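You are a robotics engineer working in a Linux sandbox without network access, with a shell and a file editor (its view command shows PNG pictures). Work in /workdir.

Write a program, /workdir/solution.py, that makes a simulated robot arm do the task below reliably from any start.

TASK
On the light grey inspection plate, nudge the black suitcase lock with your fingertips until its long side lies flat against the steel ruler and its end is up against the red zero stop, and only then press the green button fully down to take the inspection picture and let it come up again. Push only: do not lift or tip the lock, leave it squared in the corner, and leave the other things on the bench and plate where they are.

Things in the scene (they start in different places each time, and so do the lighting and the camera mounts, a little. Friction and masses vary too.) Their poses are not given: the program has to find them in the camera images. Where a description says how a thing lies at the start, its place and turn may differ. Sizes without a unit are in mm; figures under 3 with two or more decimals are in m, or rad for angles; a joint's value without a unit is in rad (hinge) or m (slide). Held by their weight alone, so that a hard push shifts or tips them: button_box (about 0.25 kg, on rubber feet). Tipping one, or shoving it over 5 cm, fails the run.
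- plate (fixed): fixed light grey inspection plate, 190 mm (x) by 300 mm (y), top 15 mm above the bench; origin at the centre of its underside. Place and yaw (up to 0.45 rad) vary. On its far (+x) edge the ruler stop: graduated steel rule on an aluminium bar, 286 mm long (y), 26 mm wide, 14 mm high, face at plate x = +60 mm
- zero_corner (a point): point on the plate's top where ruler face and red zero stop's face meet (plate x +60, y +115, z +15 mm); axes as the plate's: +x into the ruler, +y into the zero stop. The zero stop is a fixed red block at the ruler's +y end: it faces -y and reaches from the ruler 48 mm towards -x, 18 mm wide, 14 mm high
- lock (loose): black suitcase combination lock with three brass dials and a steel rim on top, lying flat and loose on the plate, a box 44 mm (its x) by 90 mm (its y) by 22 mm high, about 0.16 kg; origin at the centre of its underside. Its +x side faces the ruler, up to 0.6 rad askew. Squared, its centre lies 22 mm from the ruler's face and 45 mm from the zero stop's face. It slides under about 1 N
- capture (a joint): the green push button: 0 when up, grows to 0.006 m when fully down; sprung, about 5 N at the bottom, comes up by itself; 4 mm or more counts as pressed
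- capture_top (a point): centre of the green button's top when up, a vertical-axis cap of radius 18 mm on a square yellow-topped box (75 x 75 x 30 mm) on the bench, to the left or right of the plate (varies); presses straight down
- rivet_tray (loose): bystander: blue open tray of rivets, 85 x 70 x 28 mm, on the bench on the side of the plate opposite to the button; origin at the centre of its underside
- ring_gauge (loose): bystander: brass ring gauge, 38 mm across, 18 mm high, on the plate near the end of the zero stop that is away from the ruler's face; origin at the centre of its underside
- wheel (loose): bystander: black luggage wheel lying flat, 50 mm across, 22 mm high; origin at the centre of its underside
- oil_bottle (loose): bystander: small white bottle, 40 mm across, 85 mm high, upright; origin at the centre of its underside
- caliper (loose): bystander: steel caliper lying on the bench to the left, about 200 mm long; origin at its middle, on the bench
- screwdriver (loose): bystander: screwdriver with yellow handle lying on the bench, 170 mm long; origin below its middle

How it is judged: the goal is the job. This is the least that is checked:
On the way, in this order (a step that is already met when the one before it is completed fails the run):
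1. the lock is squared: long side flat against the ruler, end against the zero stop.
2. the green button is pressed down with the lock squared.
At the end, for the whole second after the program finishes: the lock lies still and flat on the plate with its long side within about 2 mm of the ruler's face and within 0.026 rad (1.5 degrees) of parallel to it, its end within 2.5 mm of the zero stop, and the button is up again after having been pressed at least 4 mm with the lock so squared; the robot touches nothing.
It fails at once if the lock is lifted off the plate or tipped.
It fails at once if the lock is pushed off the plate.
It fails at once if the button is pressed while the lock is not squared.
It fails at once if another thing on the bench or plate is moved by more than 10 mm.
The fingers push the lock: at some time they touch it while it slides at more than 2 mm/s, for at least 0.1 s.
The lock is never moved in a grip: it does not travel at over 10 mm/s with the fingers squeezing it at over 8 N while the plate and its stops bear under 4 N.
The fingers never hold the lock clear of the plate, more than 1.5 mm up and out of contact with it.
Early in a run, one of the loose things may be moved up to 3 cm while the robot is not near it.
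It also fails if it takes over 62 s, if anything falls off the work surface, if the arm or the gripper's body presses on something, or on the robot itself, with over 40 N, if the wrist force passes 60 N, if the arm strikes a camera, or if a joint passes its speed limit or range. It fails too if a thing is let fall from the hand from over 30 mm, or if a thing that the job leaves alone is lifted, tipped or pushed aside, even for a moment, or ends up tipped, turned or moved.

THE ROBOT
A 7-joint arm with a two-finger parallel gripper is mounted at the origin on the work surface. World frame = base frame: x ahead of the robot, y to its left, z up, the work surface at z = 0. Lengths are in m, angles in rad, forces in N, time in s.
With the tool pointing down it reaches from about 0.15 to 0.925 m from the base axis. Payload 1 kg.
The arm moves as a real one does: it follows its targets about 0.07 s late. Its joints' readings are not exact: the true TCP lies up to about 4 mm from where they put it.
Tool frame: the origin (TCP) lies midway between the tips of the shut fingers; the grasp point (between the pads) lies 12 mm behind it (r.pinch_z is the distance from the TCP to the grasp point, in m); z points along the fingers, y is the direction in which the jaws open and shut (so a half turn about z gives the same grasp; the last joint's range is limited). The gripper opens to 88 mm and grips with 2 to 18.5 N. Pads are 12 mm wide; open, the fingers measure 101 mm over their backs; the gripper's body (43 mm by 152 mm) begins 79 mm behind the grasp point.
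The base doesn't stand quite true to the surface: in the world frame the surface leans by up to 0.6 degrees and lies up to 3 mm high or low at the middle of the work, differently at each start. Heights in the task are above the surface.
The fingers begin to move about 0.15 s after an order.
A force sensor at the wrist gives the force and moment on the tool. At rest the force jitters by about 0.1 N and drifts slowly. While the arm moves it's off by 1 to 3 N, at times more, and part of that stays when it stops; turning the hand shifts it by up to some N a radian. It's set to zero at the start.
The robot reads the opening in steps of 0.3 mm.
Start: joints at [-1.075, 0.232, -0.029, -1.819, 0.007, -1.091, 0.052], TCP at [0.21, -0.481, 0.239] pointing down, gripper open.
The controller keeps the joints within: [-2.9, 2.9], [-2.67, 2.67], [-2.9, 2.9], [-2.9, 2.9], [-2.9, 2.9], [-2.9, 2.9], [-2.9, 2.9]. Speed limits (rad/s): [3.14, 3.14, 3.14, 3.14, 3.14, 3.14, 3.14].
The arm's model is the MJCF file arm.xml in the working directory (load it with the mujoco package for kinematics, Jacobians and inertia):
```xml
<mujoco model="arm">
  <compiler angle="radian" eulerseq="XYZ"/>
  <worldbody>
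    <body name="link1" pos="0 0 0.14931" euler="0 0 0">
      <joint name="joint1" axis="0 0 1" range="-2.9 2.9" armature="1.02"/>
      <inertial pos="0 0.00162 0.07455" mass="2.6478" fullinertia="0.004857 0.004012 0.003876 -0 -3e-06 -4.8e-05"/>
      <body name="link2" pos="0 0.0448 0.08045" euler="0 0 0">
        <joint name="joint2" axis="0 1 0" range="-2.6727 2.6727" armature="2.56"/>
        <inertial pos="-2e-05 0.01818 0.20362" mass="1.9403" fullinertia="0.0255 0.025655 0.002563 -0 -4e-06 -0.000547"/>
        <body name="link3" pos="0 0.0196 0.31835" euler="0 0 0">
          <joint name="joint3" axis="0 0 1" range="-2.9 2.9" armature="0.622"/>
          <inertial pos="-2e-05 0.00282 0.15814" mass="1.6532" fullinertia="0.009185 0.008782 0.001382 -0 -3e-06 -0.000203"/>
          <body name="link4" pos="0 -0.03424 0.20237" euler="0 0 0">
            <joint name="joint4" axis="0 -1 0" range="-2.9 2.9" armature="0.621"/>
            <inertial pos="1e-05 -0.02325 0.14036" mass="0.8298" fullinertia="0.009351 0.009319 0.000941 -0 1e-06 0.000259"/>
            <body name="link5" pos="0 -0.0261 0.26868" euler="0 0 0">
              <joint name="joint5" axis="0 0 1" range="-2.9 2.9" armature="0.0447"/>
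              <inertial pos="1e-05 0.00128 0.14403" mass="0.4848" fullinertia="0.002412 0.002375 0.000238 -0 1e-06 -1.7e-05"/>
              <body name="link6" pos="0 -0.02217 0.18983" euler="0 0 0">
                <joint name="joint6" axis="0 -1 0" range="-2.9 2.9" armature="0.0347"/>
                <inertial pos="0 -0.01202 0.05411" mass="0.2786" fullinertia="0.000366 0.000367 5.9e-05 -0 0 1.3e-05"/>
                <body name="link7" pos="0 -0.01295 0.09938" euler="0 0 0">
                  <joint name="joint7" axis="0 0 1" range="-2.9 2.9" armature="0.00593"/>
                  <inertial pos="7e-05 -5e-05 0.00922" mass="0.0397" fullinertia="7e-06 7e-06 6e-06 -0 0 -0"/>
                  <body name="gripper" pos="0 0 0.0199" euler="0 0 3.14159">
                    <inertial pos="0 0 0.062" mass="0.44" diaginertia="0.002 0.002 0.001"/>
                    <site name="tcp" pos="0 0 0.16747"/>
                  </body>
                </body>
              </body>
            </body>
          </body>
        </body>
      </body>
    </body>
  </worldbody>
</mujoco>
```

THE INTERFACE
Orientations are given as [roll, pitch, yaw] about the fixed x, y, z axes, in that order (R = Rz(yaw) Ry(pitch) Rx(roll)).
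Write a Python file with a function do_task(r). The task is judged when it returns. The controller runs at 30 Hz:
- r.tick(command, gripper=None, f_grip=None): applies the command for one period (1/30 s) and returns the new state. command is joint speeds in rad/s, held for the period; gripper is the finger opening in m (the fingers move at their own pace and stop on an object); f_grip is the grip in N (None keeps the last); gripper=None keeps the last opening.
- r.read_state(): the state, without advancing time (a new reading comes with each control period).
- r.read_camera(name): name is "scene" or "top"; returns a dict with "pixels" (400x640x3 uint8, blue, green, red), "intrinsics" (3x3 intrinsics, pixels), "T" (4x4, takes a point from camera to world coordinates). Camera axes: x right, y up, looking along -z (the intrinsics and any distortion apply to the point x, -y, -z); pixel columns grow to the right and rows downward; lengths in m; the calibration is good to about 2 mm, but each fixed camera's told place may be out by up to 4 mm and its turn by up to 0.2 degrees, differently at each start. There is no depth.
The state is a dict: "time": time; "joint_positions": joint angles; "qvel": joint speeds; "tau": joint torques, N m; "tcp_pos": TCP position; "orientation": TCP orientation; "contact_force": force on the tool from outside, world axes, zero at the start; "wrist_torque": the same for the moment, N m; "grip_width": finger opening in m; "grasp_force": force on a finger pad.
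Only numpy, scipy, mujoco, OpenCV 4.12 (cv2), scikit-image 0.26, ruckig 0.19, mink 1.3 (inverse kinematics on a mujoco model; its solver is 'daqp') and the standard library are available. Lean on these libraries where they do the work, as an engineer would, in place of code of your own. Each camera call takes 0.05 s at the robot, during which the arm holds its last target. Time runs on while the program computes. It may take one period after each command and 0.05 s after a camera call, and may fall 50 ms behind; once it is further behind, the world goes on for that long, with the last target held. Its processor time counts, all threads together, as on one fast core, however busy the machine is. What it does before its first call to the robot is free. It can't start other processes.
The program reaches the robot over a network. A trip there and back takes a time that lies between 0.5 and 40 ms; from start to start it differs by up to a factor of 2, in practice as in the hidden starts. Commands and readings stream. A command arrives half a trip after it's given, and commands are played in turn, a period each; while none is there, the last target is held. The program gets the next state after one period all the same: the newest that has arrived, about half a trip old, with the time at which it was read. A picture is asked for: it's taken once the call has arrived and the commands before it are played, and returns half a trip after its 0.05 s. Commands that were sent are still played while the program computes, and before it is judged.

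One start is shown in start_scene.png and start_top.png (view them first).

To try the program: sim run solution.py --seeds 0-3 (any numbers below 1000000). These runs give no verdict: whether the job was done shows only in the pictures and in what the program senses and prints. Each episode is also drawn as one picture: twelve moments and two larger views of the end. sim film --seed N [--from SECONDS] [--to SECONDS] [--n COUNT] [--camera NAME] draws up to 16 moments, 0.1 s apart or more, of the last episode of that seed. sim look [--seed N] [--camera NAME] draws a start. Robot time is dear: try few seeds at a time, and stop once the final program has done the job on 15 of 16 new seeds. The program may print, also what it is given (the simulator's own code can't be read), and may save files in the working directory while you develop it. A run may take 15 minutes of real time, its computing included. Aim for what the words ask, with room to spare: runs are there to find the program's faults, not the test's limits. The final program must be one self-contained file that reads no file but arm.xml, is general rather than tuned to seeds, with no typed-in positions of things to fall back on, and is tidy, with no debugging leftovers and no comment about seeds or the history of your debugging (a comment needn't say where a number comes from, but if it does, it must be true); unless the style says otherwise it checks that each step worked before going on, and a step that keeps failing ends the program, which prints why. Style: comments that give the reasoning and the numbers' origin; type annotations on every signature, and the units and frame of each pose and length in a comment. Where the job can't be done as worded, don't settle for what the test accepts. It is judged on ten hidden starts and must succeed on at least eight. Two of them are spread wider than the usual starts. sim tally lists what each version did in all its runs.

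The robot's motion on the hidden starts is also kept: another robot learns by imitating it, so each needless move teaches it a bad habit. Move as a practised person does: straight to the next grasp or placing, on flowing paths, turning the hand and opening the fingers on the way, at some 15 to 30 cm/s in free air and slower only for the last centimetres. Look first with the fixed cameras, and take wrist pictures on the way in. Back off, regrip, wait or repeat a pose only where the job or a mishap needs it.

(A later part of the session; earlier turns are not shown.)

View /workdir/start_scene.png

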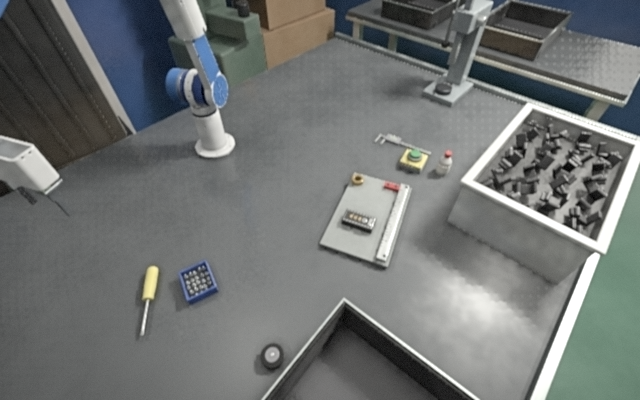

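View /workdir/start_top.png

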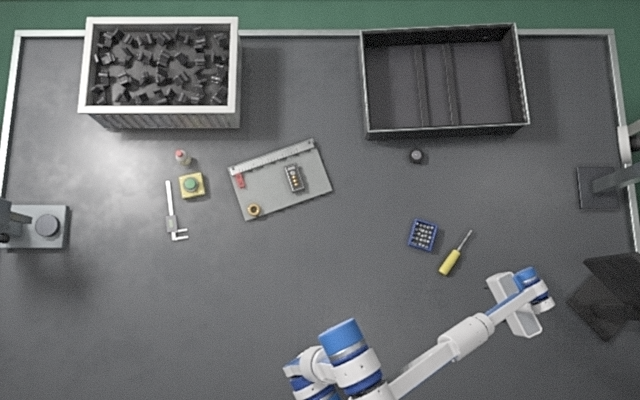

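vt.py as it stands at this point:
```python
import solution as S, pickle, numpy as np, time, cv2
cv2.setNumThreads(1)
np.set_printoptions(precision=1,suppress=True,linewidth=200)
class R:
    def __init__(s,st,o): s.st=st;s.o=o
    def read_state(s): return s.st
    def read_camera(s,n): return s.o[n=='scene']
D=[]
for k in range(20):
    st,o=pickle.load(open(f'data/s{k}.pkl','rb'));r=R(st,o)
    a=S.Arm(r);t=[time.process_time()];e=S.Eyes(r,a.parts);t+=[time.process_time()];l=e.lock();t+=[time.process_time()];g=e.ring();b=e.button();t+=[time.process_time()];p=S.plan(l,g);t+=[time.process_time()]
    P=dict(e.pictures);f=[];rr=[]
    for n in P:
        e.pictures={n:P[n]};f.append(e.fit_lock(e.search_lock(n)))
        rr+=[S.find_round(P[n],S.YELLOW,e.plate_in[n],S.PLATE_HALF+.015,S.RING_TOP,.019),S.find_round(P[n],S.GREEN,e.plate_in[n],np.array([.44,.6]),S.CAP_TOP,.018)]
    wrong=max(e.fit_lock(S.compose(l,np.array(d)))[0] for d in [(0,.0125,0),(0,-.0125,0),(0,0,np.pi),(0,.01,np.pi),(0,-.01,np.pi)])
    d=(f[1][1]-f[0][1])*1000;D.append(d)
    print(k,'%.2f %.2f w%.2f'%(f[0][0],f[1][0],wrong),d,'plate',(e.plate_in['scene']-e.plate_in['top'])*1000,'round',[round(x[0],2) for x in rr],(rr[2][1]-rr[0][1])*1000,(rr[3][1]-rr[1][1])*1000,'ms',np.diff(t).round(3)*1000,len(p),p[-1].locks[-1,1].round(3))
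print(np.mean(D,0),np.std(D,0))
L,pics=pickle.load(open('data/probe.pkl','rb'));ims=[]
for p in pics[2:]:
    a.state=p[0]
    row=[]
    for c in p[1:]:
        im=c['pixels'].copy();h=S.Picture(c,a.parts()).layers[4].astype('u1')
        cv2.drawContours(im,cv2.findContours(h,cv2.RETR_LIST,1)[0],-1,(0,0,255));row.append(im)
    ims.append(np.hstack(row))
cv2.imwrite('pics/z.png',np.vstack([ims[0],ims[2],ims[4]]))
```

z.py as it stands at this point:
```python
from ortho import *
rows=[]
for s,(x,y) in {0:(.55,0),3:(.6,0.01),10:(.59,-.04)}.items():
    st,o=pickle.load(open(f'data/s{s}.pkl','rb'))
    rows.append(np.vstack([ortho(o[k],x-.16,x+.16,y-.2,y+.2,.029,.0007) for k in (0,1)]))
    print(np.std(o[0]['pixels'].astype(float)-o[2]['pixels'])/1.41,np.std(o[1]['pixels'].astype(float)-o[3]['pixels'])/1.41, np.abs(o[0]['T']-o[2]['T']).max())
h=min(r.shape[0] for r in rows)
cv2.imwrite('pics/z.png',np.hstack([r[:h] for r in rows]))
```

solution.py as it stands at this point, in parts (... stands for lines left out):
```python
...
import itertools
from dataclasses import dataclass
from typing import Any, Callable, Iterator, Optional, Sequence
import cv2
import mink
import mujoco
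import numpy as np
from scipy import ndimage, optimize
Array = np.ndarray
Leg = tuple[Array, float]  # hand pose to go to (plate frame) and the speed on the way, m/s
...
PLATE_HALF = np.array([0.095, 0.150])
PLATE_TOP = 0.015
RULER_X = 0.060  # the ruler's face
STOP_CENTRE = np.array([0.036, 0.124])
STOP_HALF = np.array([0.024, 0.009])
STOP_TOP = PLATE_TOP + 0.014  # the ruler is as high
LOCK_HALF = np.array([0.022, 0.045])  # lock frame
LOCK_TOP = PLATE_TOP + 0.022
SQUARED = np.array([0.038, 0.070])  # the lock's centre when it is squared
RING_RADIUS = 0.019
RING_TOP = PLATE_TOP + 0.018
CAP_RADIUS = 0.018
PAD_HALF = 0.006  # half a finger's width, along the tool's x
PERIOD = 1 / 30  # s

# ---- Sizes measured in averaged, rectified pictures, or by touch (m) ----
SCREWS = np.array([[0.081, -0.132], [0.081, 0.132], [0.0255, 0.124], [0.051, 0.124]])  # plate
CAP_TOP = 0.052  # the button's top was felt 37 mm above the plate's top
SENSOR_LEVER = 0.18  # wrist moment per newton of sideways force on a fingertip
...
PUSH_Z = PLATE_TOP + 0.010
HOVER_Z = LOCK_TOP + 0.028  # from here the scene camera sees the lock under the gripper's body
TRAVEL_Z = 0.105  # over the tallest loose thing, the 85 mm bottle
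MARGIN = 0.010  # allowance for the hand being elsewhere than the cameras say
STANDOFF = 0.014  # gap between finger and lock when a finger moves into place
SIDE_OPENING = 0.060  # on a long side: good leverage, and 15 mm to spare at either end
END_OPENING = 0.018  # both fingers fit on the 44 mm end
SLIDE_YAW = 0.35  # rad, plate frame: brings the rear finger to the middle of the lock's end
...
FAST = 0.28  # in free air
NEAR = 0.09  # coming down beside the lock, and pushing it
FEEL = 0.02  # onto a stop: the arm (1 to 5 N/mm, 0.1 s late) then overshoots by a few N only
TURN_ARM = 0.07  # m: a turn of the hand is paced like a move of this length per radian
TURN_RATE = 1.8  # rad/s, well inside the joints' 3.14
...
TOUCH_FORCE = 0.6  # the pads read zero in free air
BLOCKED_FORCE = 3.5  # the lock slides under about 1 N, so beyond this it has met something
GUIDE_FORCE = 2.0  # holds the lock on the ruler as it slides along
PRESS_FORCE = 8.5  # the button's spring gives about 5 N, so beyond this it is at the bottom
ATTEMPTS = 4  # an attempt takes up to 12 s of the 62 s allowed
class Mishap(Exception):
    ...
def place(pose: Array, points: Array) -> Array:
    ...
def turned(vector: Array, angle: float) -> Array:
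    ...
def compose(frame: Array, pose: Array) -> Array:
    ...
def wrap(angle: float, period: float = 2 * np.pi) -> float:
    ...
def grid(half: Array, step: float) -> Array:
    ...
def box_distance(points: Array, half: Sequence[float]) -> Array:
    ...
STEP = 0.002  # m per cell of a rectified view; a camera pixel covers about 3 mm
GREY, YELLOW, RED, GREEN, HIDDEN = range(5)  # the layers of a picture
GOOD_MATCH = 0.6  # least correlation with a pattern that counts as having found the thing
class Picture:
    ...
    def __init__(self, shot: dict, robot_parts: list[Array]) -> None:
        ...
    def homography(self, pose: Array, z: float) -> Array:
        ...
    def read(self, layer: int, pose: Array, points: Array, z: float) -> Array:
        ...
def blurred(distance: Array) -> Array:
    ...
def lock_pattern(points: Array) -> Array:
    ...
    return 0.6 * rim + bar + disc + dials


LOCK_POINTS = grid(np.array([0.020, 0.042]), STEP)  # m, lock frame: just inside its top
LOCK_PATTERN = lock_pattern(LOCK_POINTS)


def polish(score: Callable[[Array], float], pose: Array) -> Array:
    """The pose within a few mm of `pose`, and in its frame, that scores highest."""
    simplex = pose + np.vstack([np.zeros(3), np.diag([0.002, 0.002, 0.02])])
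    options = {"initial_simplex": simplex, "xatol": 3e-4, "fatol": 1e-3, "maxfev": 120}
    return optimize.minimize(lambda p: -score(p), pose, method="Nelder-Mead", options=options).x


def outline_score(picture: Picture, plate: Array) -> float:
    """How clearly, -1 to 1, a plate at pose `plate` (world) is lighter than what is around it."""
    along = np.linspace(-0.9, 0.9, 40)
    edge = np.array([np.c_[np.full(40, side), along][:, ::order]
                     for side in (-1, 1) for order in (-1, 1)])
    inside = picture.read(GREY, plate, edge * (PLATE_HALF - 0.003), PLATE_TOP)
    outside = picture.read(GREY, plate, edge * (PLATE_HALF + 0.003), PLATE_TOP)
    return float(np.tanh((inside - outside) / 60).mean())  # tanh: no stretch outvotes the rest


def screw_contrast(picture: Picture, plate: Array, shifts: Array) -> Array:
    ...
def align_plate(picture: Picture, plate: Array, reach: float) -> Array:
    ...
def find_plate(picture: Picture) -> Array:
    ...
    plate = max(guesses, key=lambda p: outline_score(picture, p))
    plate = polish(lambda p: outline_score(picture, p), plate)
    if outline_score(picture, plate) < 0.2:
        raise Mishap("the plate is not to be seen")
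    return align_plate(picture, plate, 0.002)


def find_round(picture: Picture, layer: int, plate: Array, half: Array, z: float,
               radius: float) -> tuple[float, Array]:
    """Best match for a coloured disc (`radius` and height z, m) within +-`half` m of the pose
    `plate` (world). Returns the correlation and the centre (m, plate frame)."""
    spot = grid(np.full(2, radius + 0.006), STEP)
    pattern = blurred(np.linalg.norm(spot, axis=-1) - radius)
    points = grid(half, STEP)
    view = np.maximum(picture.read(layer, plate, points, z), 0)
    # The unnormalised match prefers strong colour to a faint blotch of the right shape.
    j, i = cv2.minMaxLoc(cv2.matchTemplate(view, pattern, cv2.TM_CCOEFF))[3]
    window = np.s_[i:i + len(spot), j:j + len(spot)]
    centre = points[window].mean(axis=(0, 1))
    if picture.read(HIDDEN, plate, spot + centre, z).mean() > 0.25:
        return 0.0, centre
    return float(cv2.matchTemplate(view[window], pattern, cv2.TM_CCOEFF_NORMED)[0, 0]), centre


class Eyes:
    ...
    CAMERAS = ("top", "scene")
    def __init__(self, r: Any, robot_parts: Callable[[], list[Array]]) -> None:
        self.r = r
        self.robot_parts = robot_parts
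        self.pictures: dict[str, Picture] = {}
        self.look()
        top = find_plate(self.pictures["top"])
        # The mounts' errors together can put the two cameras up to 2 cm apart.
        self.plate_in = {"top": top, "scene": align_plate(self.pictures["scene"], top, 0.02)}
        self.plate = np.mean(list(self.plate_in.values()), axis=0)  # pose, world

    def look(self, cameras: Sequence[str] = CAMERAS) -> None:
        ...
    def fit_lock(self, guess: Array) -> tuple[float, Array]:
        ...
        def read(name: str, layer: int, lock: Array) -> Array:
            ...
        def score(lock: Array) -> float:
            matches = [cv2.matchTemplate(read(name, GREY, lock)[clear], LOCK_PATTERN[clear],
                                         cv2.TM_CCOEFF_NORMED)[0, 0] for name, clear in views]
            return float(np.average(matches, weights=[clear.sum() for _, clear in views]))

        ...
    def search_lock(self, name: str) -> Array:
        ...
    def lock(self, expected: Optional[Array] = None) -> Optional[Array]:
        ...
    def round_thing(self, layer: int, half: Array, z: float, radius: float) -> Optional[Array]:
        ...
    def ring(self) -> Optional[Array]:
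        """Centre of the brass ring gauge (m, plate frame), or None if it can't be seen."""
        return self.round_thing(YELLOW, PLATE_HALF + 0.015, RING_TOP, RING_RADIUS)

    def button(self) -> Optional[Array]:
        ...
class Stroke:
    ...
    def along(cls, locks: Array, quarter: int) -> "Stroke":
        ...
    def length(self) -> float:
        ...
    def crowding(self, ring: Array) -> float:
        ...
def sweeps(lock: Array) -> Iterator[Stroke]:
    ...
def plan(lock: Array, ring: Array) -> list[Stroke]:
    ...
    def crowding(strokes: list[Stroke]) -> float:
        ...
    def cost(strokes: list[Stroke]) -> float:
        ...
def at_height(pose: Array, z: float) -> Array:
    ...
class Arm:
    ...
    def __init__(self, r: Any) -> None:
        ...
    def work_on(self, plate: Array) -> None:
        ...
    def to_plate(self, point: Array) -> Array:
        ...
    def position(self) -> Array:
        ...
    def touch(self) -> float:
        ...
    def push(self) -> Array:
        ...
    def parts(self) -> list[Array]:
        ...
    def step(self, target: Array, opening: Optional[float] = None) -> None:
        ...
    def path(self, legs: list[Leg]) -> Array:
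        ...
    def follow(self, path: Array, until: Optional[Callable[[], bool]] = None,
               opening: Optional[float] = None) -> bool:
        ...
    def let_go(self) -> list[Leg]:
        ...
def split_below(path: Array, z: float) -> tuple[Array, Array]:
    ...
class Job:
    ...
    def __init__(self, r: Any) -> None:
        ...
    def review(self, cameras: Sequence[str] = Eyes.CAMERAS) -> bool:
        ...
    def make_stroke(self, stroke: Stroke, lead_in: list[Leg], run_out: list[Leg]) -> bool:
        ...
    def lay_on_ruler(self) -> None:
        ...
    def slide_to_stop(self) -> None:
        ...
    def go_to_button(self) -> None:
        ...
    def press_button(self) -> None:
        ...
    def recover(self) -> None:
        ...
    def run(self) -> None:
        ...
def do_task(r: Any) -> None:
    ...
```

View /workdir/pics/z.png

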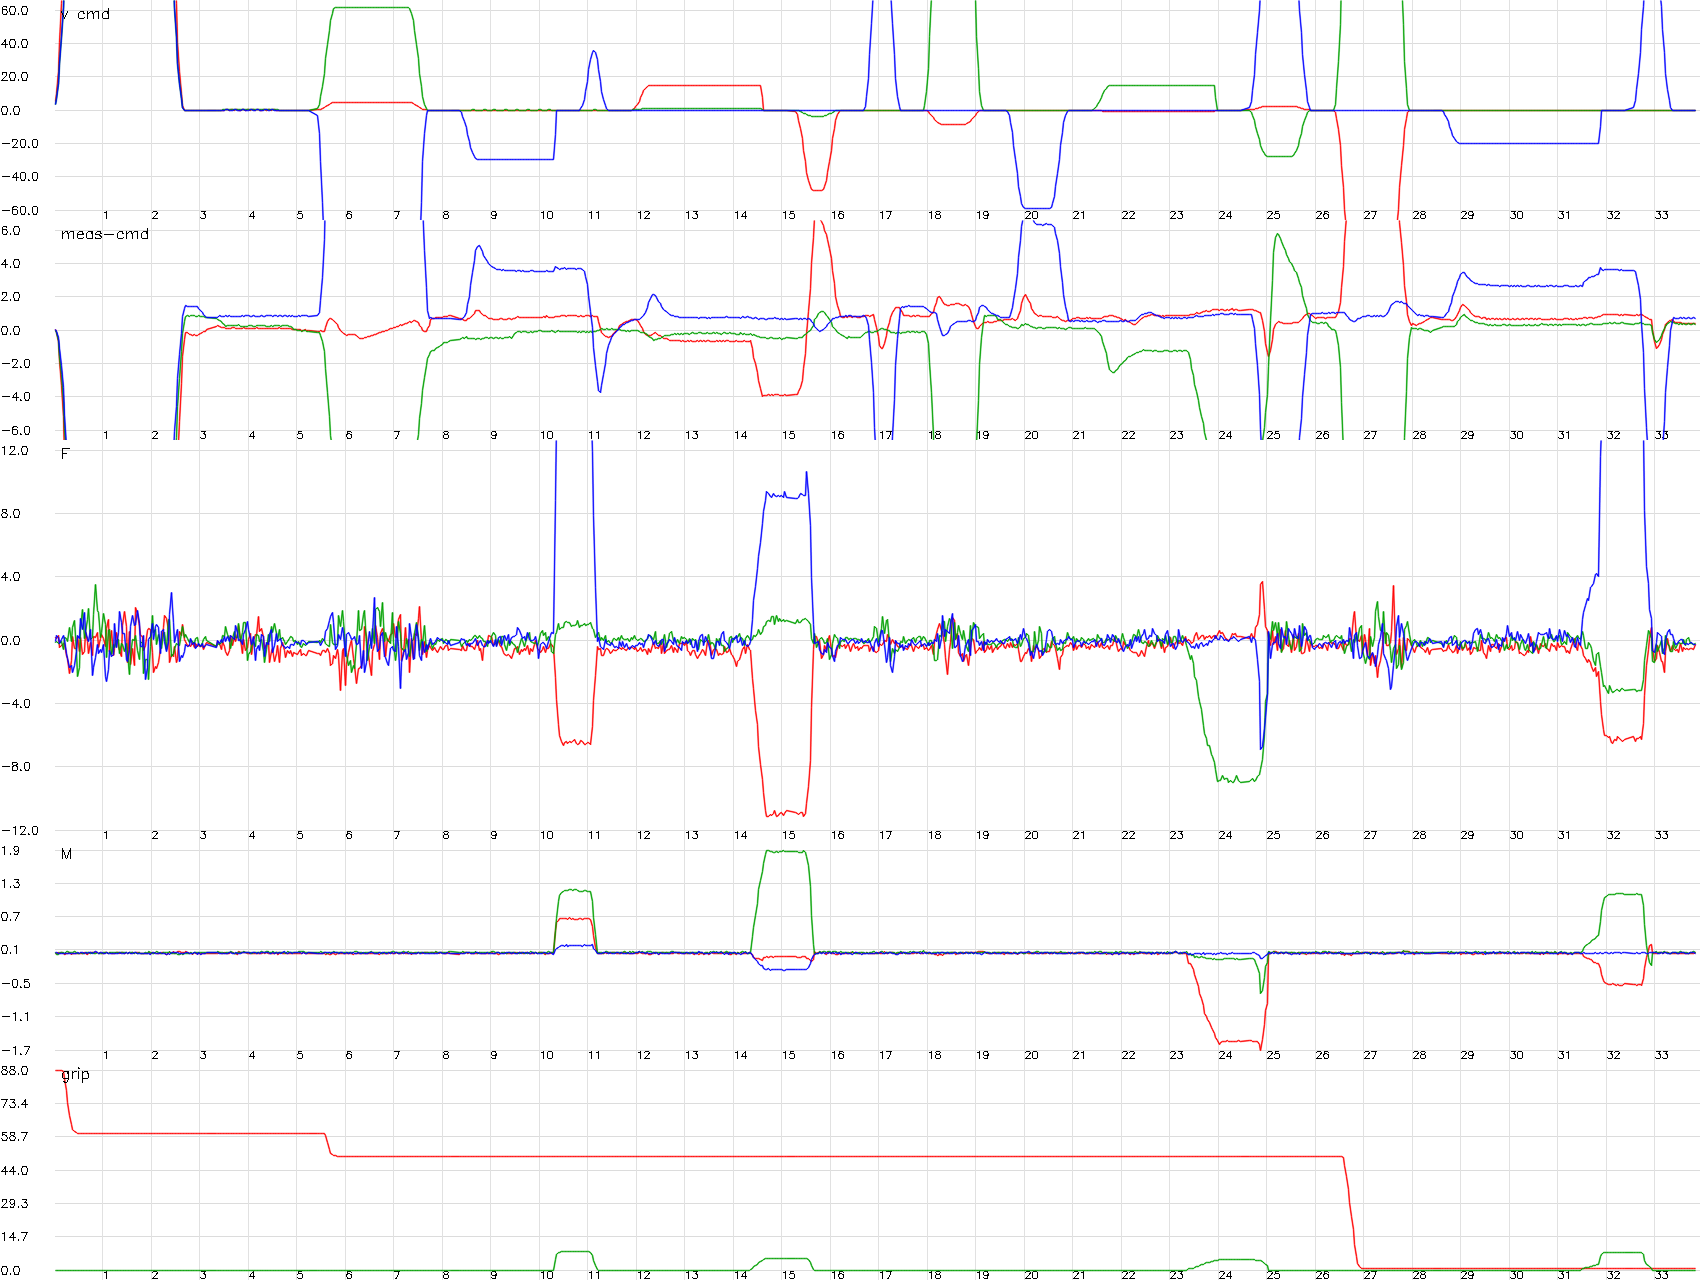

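```bash
cd /workdir; python - <<'E'
s=open('solution.py').read()
s=s.replace('''            matches = [cv2.matchTemplate(read(name, GREY, lock)[clear], LOCK_PATTERN[clear],
                                         cv2.TM_CCOEFF_NORMED)[0, 0] for name, clear in views]
''','''            matches = [correlation(read(name, GREY, lock)[clear], LOCK_PATTERN[clear])
                       for name, clear in views]
''')
s=s.replace('''def polish(''','''def correlation(view: Array, pattern: Array) -> float:
    """Likeness, -1 to 1, of two arrays, whatever their brightness and contrast."""
    a, b = (view - view.mean()).ravel(), (pattern - pattern.mean()).ravel()
    return float(a @ b / np.sqrt((a @ a) * (b @ b) + 1e-9))


def polish(''')
s=s.replace("float(cv2.matchTemplate(view[window], pattern, cv2.TM_CCOEFF_NORMED)[0, 0]), centre","correlation(view[window], pattern), centre")
open('solution.py','w').write(s)
E
cat > tune.py <<'E'
import solution as S, pickle, numpy as np, time, cv2
from scipy import optimize
cv2.setNumThreads(1)
np.set_printoptions(precision=2,suppress=True,linewidth=200)
class R:
    def __init__(s,st,o): s.st=st;s.o=o
    def read_state(s): return s.st
    def read_camera(s,n): return s.o[n=='scene']
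V=[];ims=[]
for k in range(20):
    st,o=pickle.load(open(f'data/s{k}.pkl','rb'));r=R(st,o)
    a=S.Arm(r);e=S.Eyes(r,a.parts);P=dict(e.pictures)
    for n in P:
        e.pictures={n:P[n]};t=time.process_time();g=e.search_lock(n);t1=time.process_time();m,l=e.fit_lock(g);t2=time.process_time()
        print(k,n,round(m,2),l*1000,round(t1-t,3),round(t2-t1,3))
        w=S.compose(e.plate_in[n],l);V.append((P[n],w))
        ims.append(P[n].read(0,w,S.grid(np.array([.03,.052]),.0005),S.LOCK_TOP))
cv2.imwrite('pics/z.png',np.vstack([np.hstack(ims[i:i+8]) for i in range(0,40,8)]).clip(0,255).astype('u1'))
E
python tune.py
```

View /workdir/pics/z.png

```text
0 top 0.74 [ -33.79  -15.83 3046.46] 0.031 0.007
0 scene 0.63 [ -36.22  -15.47 3044.76] 0.03 0.008
1 top 0.71 [ -32.68  -37.5  5180.13] 0.027 0.007
1 scene 0.8 [ -32.77  -36.36 5172.56] 0.027 0.007
2 top 0.83 [ -35.3     2.89 2686.09] 0.027 0.008
2 scene 0.8 [ -34.96    3.38 2672.18] 0.028 0.007
3 top 0.77 [ -15.14   -4.39 3863.33] 0.029 0.006
3 scene 0.75 [ -14.4    -5.45 3864.63] 0.028 0.006
4 top 0.64 [-45.98 -63.66 315.72] 0.028 0.006
4 scene 0.79 [-48.09 -64.13 301.34] 0.027 0.006
5 top 0.82 [-42.87 -43.56 127.49] 0.029 0.007
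5 scene 0.78 [-47.08 -27.75 159.42] 0.027 0.005
6 top 0.77 [-12.   -44.03 307.08] 0.029 0.007
6 scene 0.7 [-13.44 -43.49 289.35] 0.028 0.007
7 top 0.76 [ -14.74   24.91 4674.35] 0.03 0.007
7 scene 0.73 [ -16.08   24.   4690.25] 0.031 0.006
8 top 0.82 [ -18.15  -14.64 5872.03] 0.028 0.006
8 scene 0.71 [ -18.33  -12.2  5859.22] 0.028 0.007
9 top 0.81 [ -18.32  -11.39 5836.76] 0.029 0.007
9 scene 0.57 [ -18.61  -11.01 5831.95] 0.03 0.009
10 top 0.82 [ -24.33  -52.89 1639.21] 0.029 0.007
10 scene 0.63 [ -26.85  -53.48 1645.76] 0.03 0.008
11 top 0.72 [ -33.6   -57.39 4145.31] 0.029 0.006
11 scene 0.75 [ -34.13  -56.99 4156.85] 0.029 0.005
12 top 0.84 [ -11.25   43.95 2602.7 ] 0.028 0.006
12 scene 0.69 [  -9.54   42.25 2632.38] 0.028 0.006
13 top 0.68 [ -21.08  -40.78 1836.49] 0.027 0.007
13 scene 0.77 [ -21.71  -39.67 1836.52] 0.026 0.007
14 top 0.85 [-21.75 -15.89 289.65] 0.025 0.007
14 scene 0.78 [-21.56 -16.44 288.63] 0.024 0.007
15 top 0.77 [ -19.04   31.52 3112.68] 0.024 0.006
15 scene 0.79 [ -18.39   32.3  3126.07] 0.025 0.006
16 top 0.83 [-27.37 -58.26  92.33] 0.026 0.006
16 scene 0.84 [-27.75 -56.76  89.12] 0.026 0.006
17 top 0.86 [ -47.6   -43.11 2986.2 ] 0.024 0.006
17 scene 0.73 [ -51.11  -26.52 2998.34] 0.024 0.005
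18 top 0.76 [ -32.4    13.3  4951.22] 0.027 0.007
18 scene 0.77 [ -34.54   14.08 4942.21] 0.03 0.007
19 top 0.69 [ -34.12  -21.81 3086.17] 0.031 0.007
19 scene 0.85 [ -33.85  -21.93 3098.96] 0.03 0.005
```

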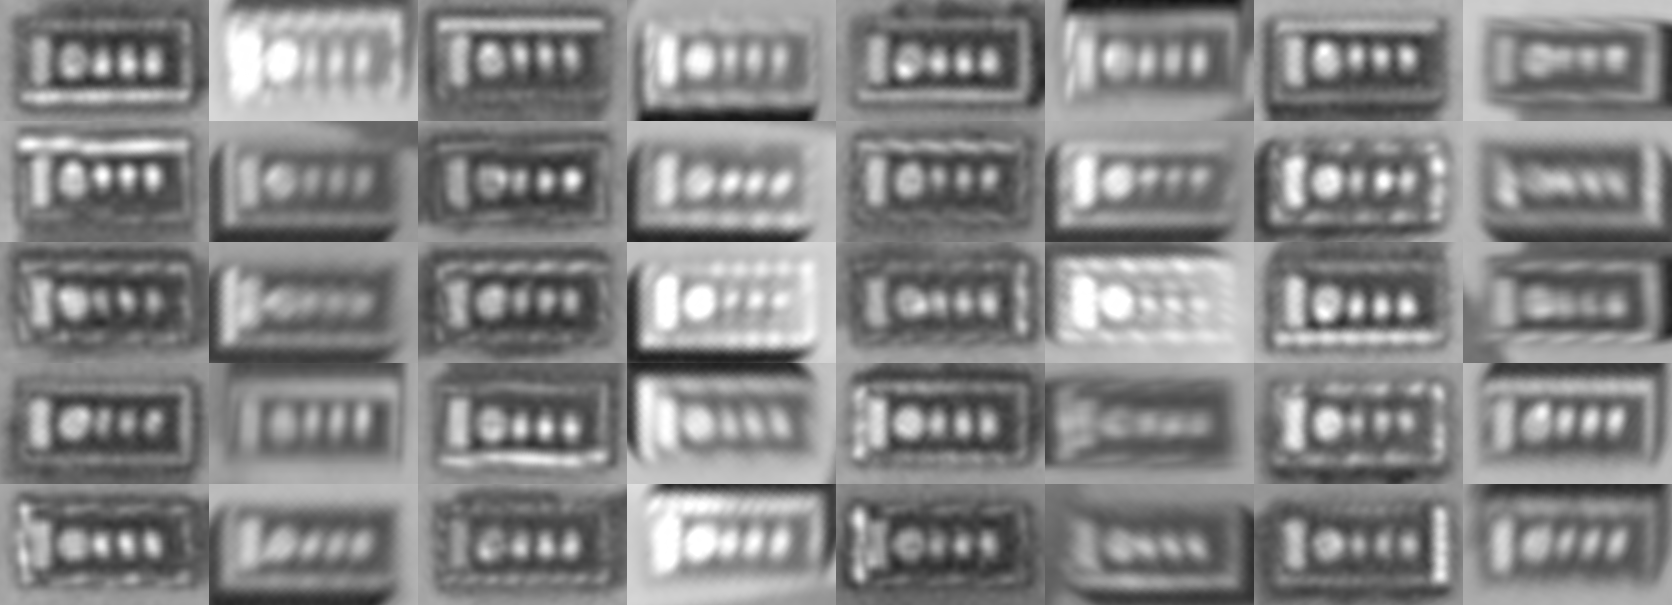

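```bash
cd /workdir; python - <<'E'
s=open('solution.py').read()
a=s.index('def outline_score'); b=s.index('def find_round')
s=s[:a]+'''def edge_probes(start: Sequence[float], end: Sequence[float]) -> Array:
    """Pairs of points (2, n, 2), m, 2.5 mm to the left and right of the line from start to end."""
    line = np.linspace(start, end, 40)
    left = turned(line[-1] - line[0], np.pi / 2)
    return line + np.array([1, -1])[:, None, None] * 0.0025 * left / np.linalg.norm(left)


def screw_probes() -> Array:
    """Pairs of points (2, n, 2), m, plate frame: just off each dark screw head, and on it."""
    angles = np.arange(8) * np.pi / 4
    circle = np.c_[np.cos(angles), np.sin(angles)]
    return np.array([(SCREWS[:, None] + radius * circle).reshape(-1, 2) for radius in (0.0045, 0)])


# What the plate is known by: pairs of points (m, plate frame) of which the first is the lighter,
# and their height. Glare or shadow can spoil any one of these, but not all.
PLATE_CUES = [
    (np.hstack([edge_probes((0.05, 0.15), (-0.09, 0.15)),  # the plate's three free edges
                edge_probes((-0.095, 0.14), (-0.095, -0.14)),
                edge_probes((-0.09, -0.15), (0.05, -0.15))]), PLATE_TOP),
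    (np.hstack([edge_probes((RULER_X, 0.11), (RULER_X, -0.14)),  # the ruler's long edges
                edge_probes((0.086, -0.14), (0.086, 0.14))]), STOP_TOP),
    (screw_probes(), STOP_TOP),
]


def plate_score(picture: Picture, plate: Array) -> float:
    """How clearly, -1 to 1, the picture shows the plate at the pose `plate` (world)."""
    greys = [picture.read(GREY, plate, pairs, z) for pairs, z in PLATE_CUES]
    # tanh keeps one stark stretch from outvoting the rest.
    return float(np.mean([np.tanh((light - dark) / 80).mean() for light, dark in greys]))


def find_plate(picture: Picture) -> tuple[float, Array]:
    """Score and pose (world) of the plate: each red patch in reach is tried as its zero stop."""
    def score(plate: Array) -> float:
        return plate_score(picture, plate)

    reach = np.array([0.55, 0.0, 0.0])  # pose (world) of the middle of the searched area
    points = grid(np.array([0.40, 0.60]), 2 * STEP)
    red = (picture.read(RED, reach, points, STOP_TOP) > 15).astype(np.uint8)
    count, labels, stats, _ = cv2.connectedComponentsWithStats(red)
    patches = [place(reach, points[labels == k].mean(axis=0)) for k in range(1, count)
               if stats[k, cv2.CC_STAT_AREA] > 20]  # the stop's top covers 54 cells
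    guesses = [np.append(patch - turned(STOP_CENTRE, yaw), yaw)
               for patch in patches for yaw in np.arange(-0.9, 0.9, 0.02)]
    if not guesses:
        return 0.0, reach
    # The stop's red sides draw the patch a few mm off its top's centre, so search round it.
    guesses = [guess + np.append(shift, 0) for guess in sorted(guesses, key=score)[-4:]
               for shift in grid(np.full(2, 0.006), 0.003).reshape(-1, 2)]
    plate = polish(score, max(guesses, key=score))
    return score(plate), plate


'''+s[b:]
s=s.replace('''        top = find_plate(self.pictures["top"])
        # The mounts' errors together can put the two cameras up to 2 cm apart.
        self.plate_in = {"top": top, "scene": align_plate(self.pictures["scene"], top, 0.02)}
''','''        found = {name: find_plate(picture) for name, picture in self.pictures.items()}
        score, best = max(found.values(), key=lambda f: f[0])
        if score < 0.2:
            raise Mishap("the plate is not to be seen")
        # The mounts' errors explain up to 2 cm and 0.02 rad; a camera further out was misled.
        self.plate_in = {name: pose if np.all(np.abs(pose - best) < 0.02) else best
                         for name, (_, pose) in found.items()}
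''')
s=s.replace("PLATE_HALF + 0.015, RING_TOP,","PLATE_HALF + 0.015, RING_MIDDLE,").replace("RING_TOP = PLATE_TOP + 0.018","RING_MIDDLE = PLATE_TOP + 0.009  # its sides are as yellow as its top")
open('solution.py','w').write(s)
E
cat > tune.py <<'E'
import solution as S, pickle, numpy as np, time, cv2
cv2.setNumThreads(1)
np.set_printoptions(precision=2,suppress=True,linewidth=200)
class R:
    def __init__(s,st,o): s.st=st;s.o=o
    def read_state(s): return s.st
    def read_camera(s,n): return s.o[n=='scene']
V=[]
for k in range(20):
    st,o=pickle.load(open(f'data/s{k}.pkl','rb'));r=R(st,o)
    a=S.Arm(r);t=time.process_time();e=S.Eyes(r,a.parts);t=time.process_time()-t;P=dict(e.pictures);f=[S.find_plate(p) for p in P.values()]
    for n in P:
        e.pictures={n:P[n]};m,l=e.fit_lock(e.search_lock(n));V.append((P[n],e.plate_in[n],l))
    print(k,round(t,3),round(f[0][0],2),round(f[1][0],2),(f[1][1]-f[0][1])*1000,(V[-1][2]-V[-2][2])*1000)
for half,z,wy,hp in [((.02,.042),.037,0,0),((.014,.038),.037,0,0),((.016,.04),.037,0,0),((.016,.04),.038,0,0),((.016,.04),.038,.33,0),((.016,.04),.038,.33,1),((.014,.038),.038,.33,1),((.02,.042),.038,.33,1),((.016,.04),.039,.33,1)]:
    G=S.grid(np.array(half),.002);T=S.lock_pattern(G);Y=S.blurred(S.box_distance(G-(0,.0115),(.0075,.018))/2.5)
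    B=np.c_[np.ones(T.size),G.reshape(-1,2)];Bp=np.linalg.pinv(B)
    H=(lambda v:v.ravel()-B@(Bp@v.ravel())) if hp else (lambda v:v)
    out=[];sc=[];wr=[]
    for p,pl,l in V:
        f=lambda q:(1-wy)*S.correlation(H(p.read(0,S.compose(pl,q),G,z)),H(T))+wy*S.correlation(p.read(1,S.compose(pl,q),G,z),Y)
        q=S.polish(f,l);out.append(q);sc.append(f(q))
        w=[S.polish(f,S.compose(l,np.array(d))) for d in [(0,.0125,0),(0,-.0125,0),(0,.023,np.pi),(0,.01,np.pi)]]
        wr.append(max(f(x) for x in w if np.linalg.norm((x-q)*[1,1,.02])>.003))
    d=(np.array(out[1::2])-out[::2])*1000
    print(half,z,wy,hp,'min %.2f mean %.2f wrong %.2f sep %.2f'%(min(sc),np.mean(sc),max(wr),min(np.array(sc)-wr)),d.mean(0),d.std(0))
E
python tune.py
```

```text
0 0.063 0.57 0.34 [-1.18  2.22  0.91] [ -3.67   1.26 -10.76]
1 0.064 0.56 0.49 [ 5.91 -7.25  1.4 ] [-0.36  1.7  -9.87]
2 0.072 0.5 0.43 [-5.46  1.55  2.59] [-0.98  0.75 -7.81]
3 0.067 0.55 0.4 [1.14 2.88 8.62] [-1.5   0.68 -6.7 ]
4 0.069 0.55 0.33 [-2.37  2.01  2.31] [ -3.25   0.5  -21.66]
5 0.066 0.53 0.35 [ 1.49 -1.25  1.89] [-2.17  1.01 19.31]
6 0.075 0.55 0.43 [-4.11  1.64  2.06] [ -2.52   0.57 -16.48]
7 0.079 0.63 0.27 [-0.96  3.25  2.71] [-3.17  1.56 14.16]
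8 0.078 0.59 0.4 [ 7.03 -2.18  4.83] [ -1.03   2.52 -11.1 ]
9 0.077 0.51 0.48 [-5.63 -0.2   1.57] [-0.37  1.34 -6.07]
10 0.074 0.53 0.46 [6.35 0.69 1.08] [-3.67 -0.46  0.39]
11 0.081 0.61 0.42 [ 5.06 -6.11  4.04] [-1.72  1.    4.53]
12 0.078 0.55 0.26 [ 4.47 -8.16 12.99] [-0.94  0.5  14.1 ]
13 0.081 0.49 0.43 [-6.63 -5.63 -0.75] [-2.49  1.5  -0.87]
14 0.075 0.6 0.22 [-2.85  0.6   2.39] [-0.65  1.23 -4.48]
15 0.072 0.58 0.42 [ 2.45 -1.71  4.55] [-0.97  0.55  9.04]
16 0.075 0.53 0.35 [4.99 5.99 1.37] [-0.77  1.98 -3.77]
17 0.067 0.45 0.36 [ 5.9  -2.77  5.97] [-2.13  2.16  3.93]
18 0.065 0.59 0.37 [2.88 1.32 7.98] [-2.06  0.11 -1.85]
19 0.074 0.53 0.34 [-5.89 -2.09  6.26] [-1.11  0.47 12.43]
(0.02, 0.042) 0.037 0 0 min 0.57 mean 0.76 wrong 0.69 sep 0.04 [-1.78  1.03 -1.1 ] [ 1.04  0.72 10.93]
(0.014, 0.038) 0.037 0 0 min 0.63 mean 0.84 wrong 0.74 sep 0.07 [-1.63  0.99  0.24] [ 1.1   0.71 13.01]
(0.016, 0.04) 0.037 0 0 min 0.59 mean 0.79 wrong 0.72 sep 0.08 [-1.9   1.08 -0.57] [ 1.17  0.82 14.1 ]
(0.016, 0.04) 0.038 0 0 min 0.59 mean 0.79 wrong 0.71 sep 0.08 [-1.17  0.63 -0.85] [ 1.09  0.69 12.62]
(0.016, 0.04) 0.038 0.33 0 min 0.72 mean 0.85 wrong 0.68 sep 0.16 [-1.12  0.64  2.24] [ 1.07  0.64 13.04]
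(0.016, 0.04) 0.038 0.33 1 min 0.72 mean 0.86 wrong 0.69 sep 0.14 [-1.01  0.62  0.67] [ 1.05  0.63 15.87]
(0.014, 0.038) 0.038 0.33 1 min 0.73 mean 0.88 wrong 0.72 sep 0.13 [-0.85  0.52  2.38] [ 0.94  0.57 13.09]
(0.02, 0.042) 0.038 0.33 1 min 0.72 mean 0.84 wrong 0.68 sep 0.15 [-0.91  0.56  0.46] [ 1.01  0.54 14.59]
(0.016, 0.04) 0.039 0.33 1 min 0.72 mean 0.86 wrong 0.69 sep 0.14 [-0.26  0.16  2.75] [ 0.98  0.52 15.65]
```

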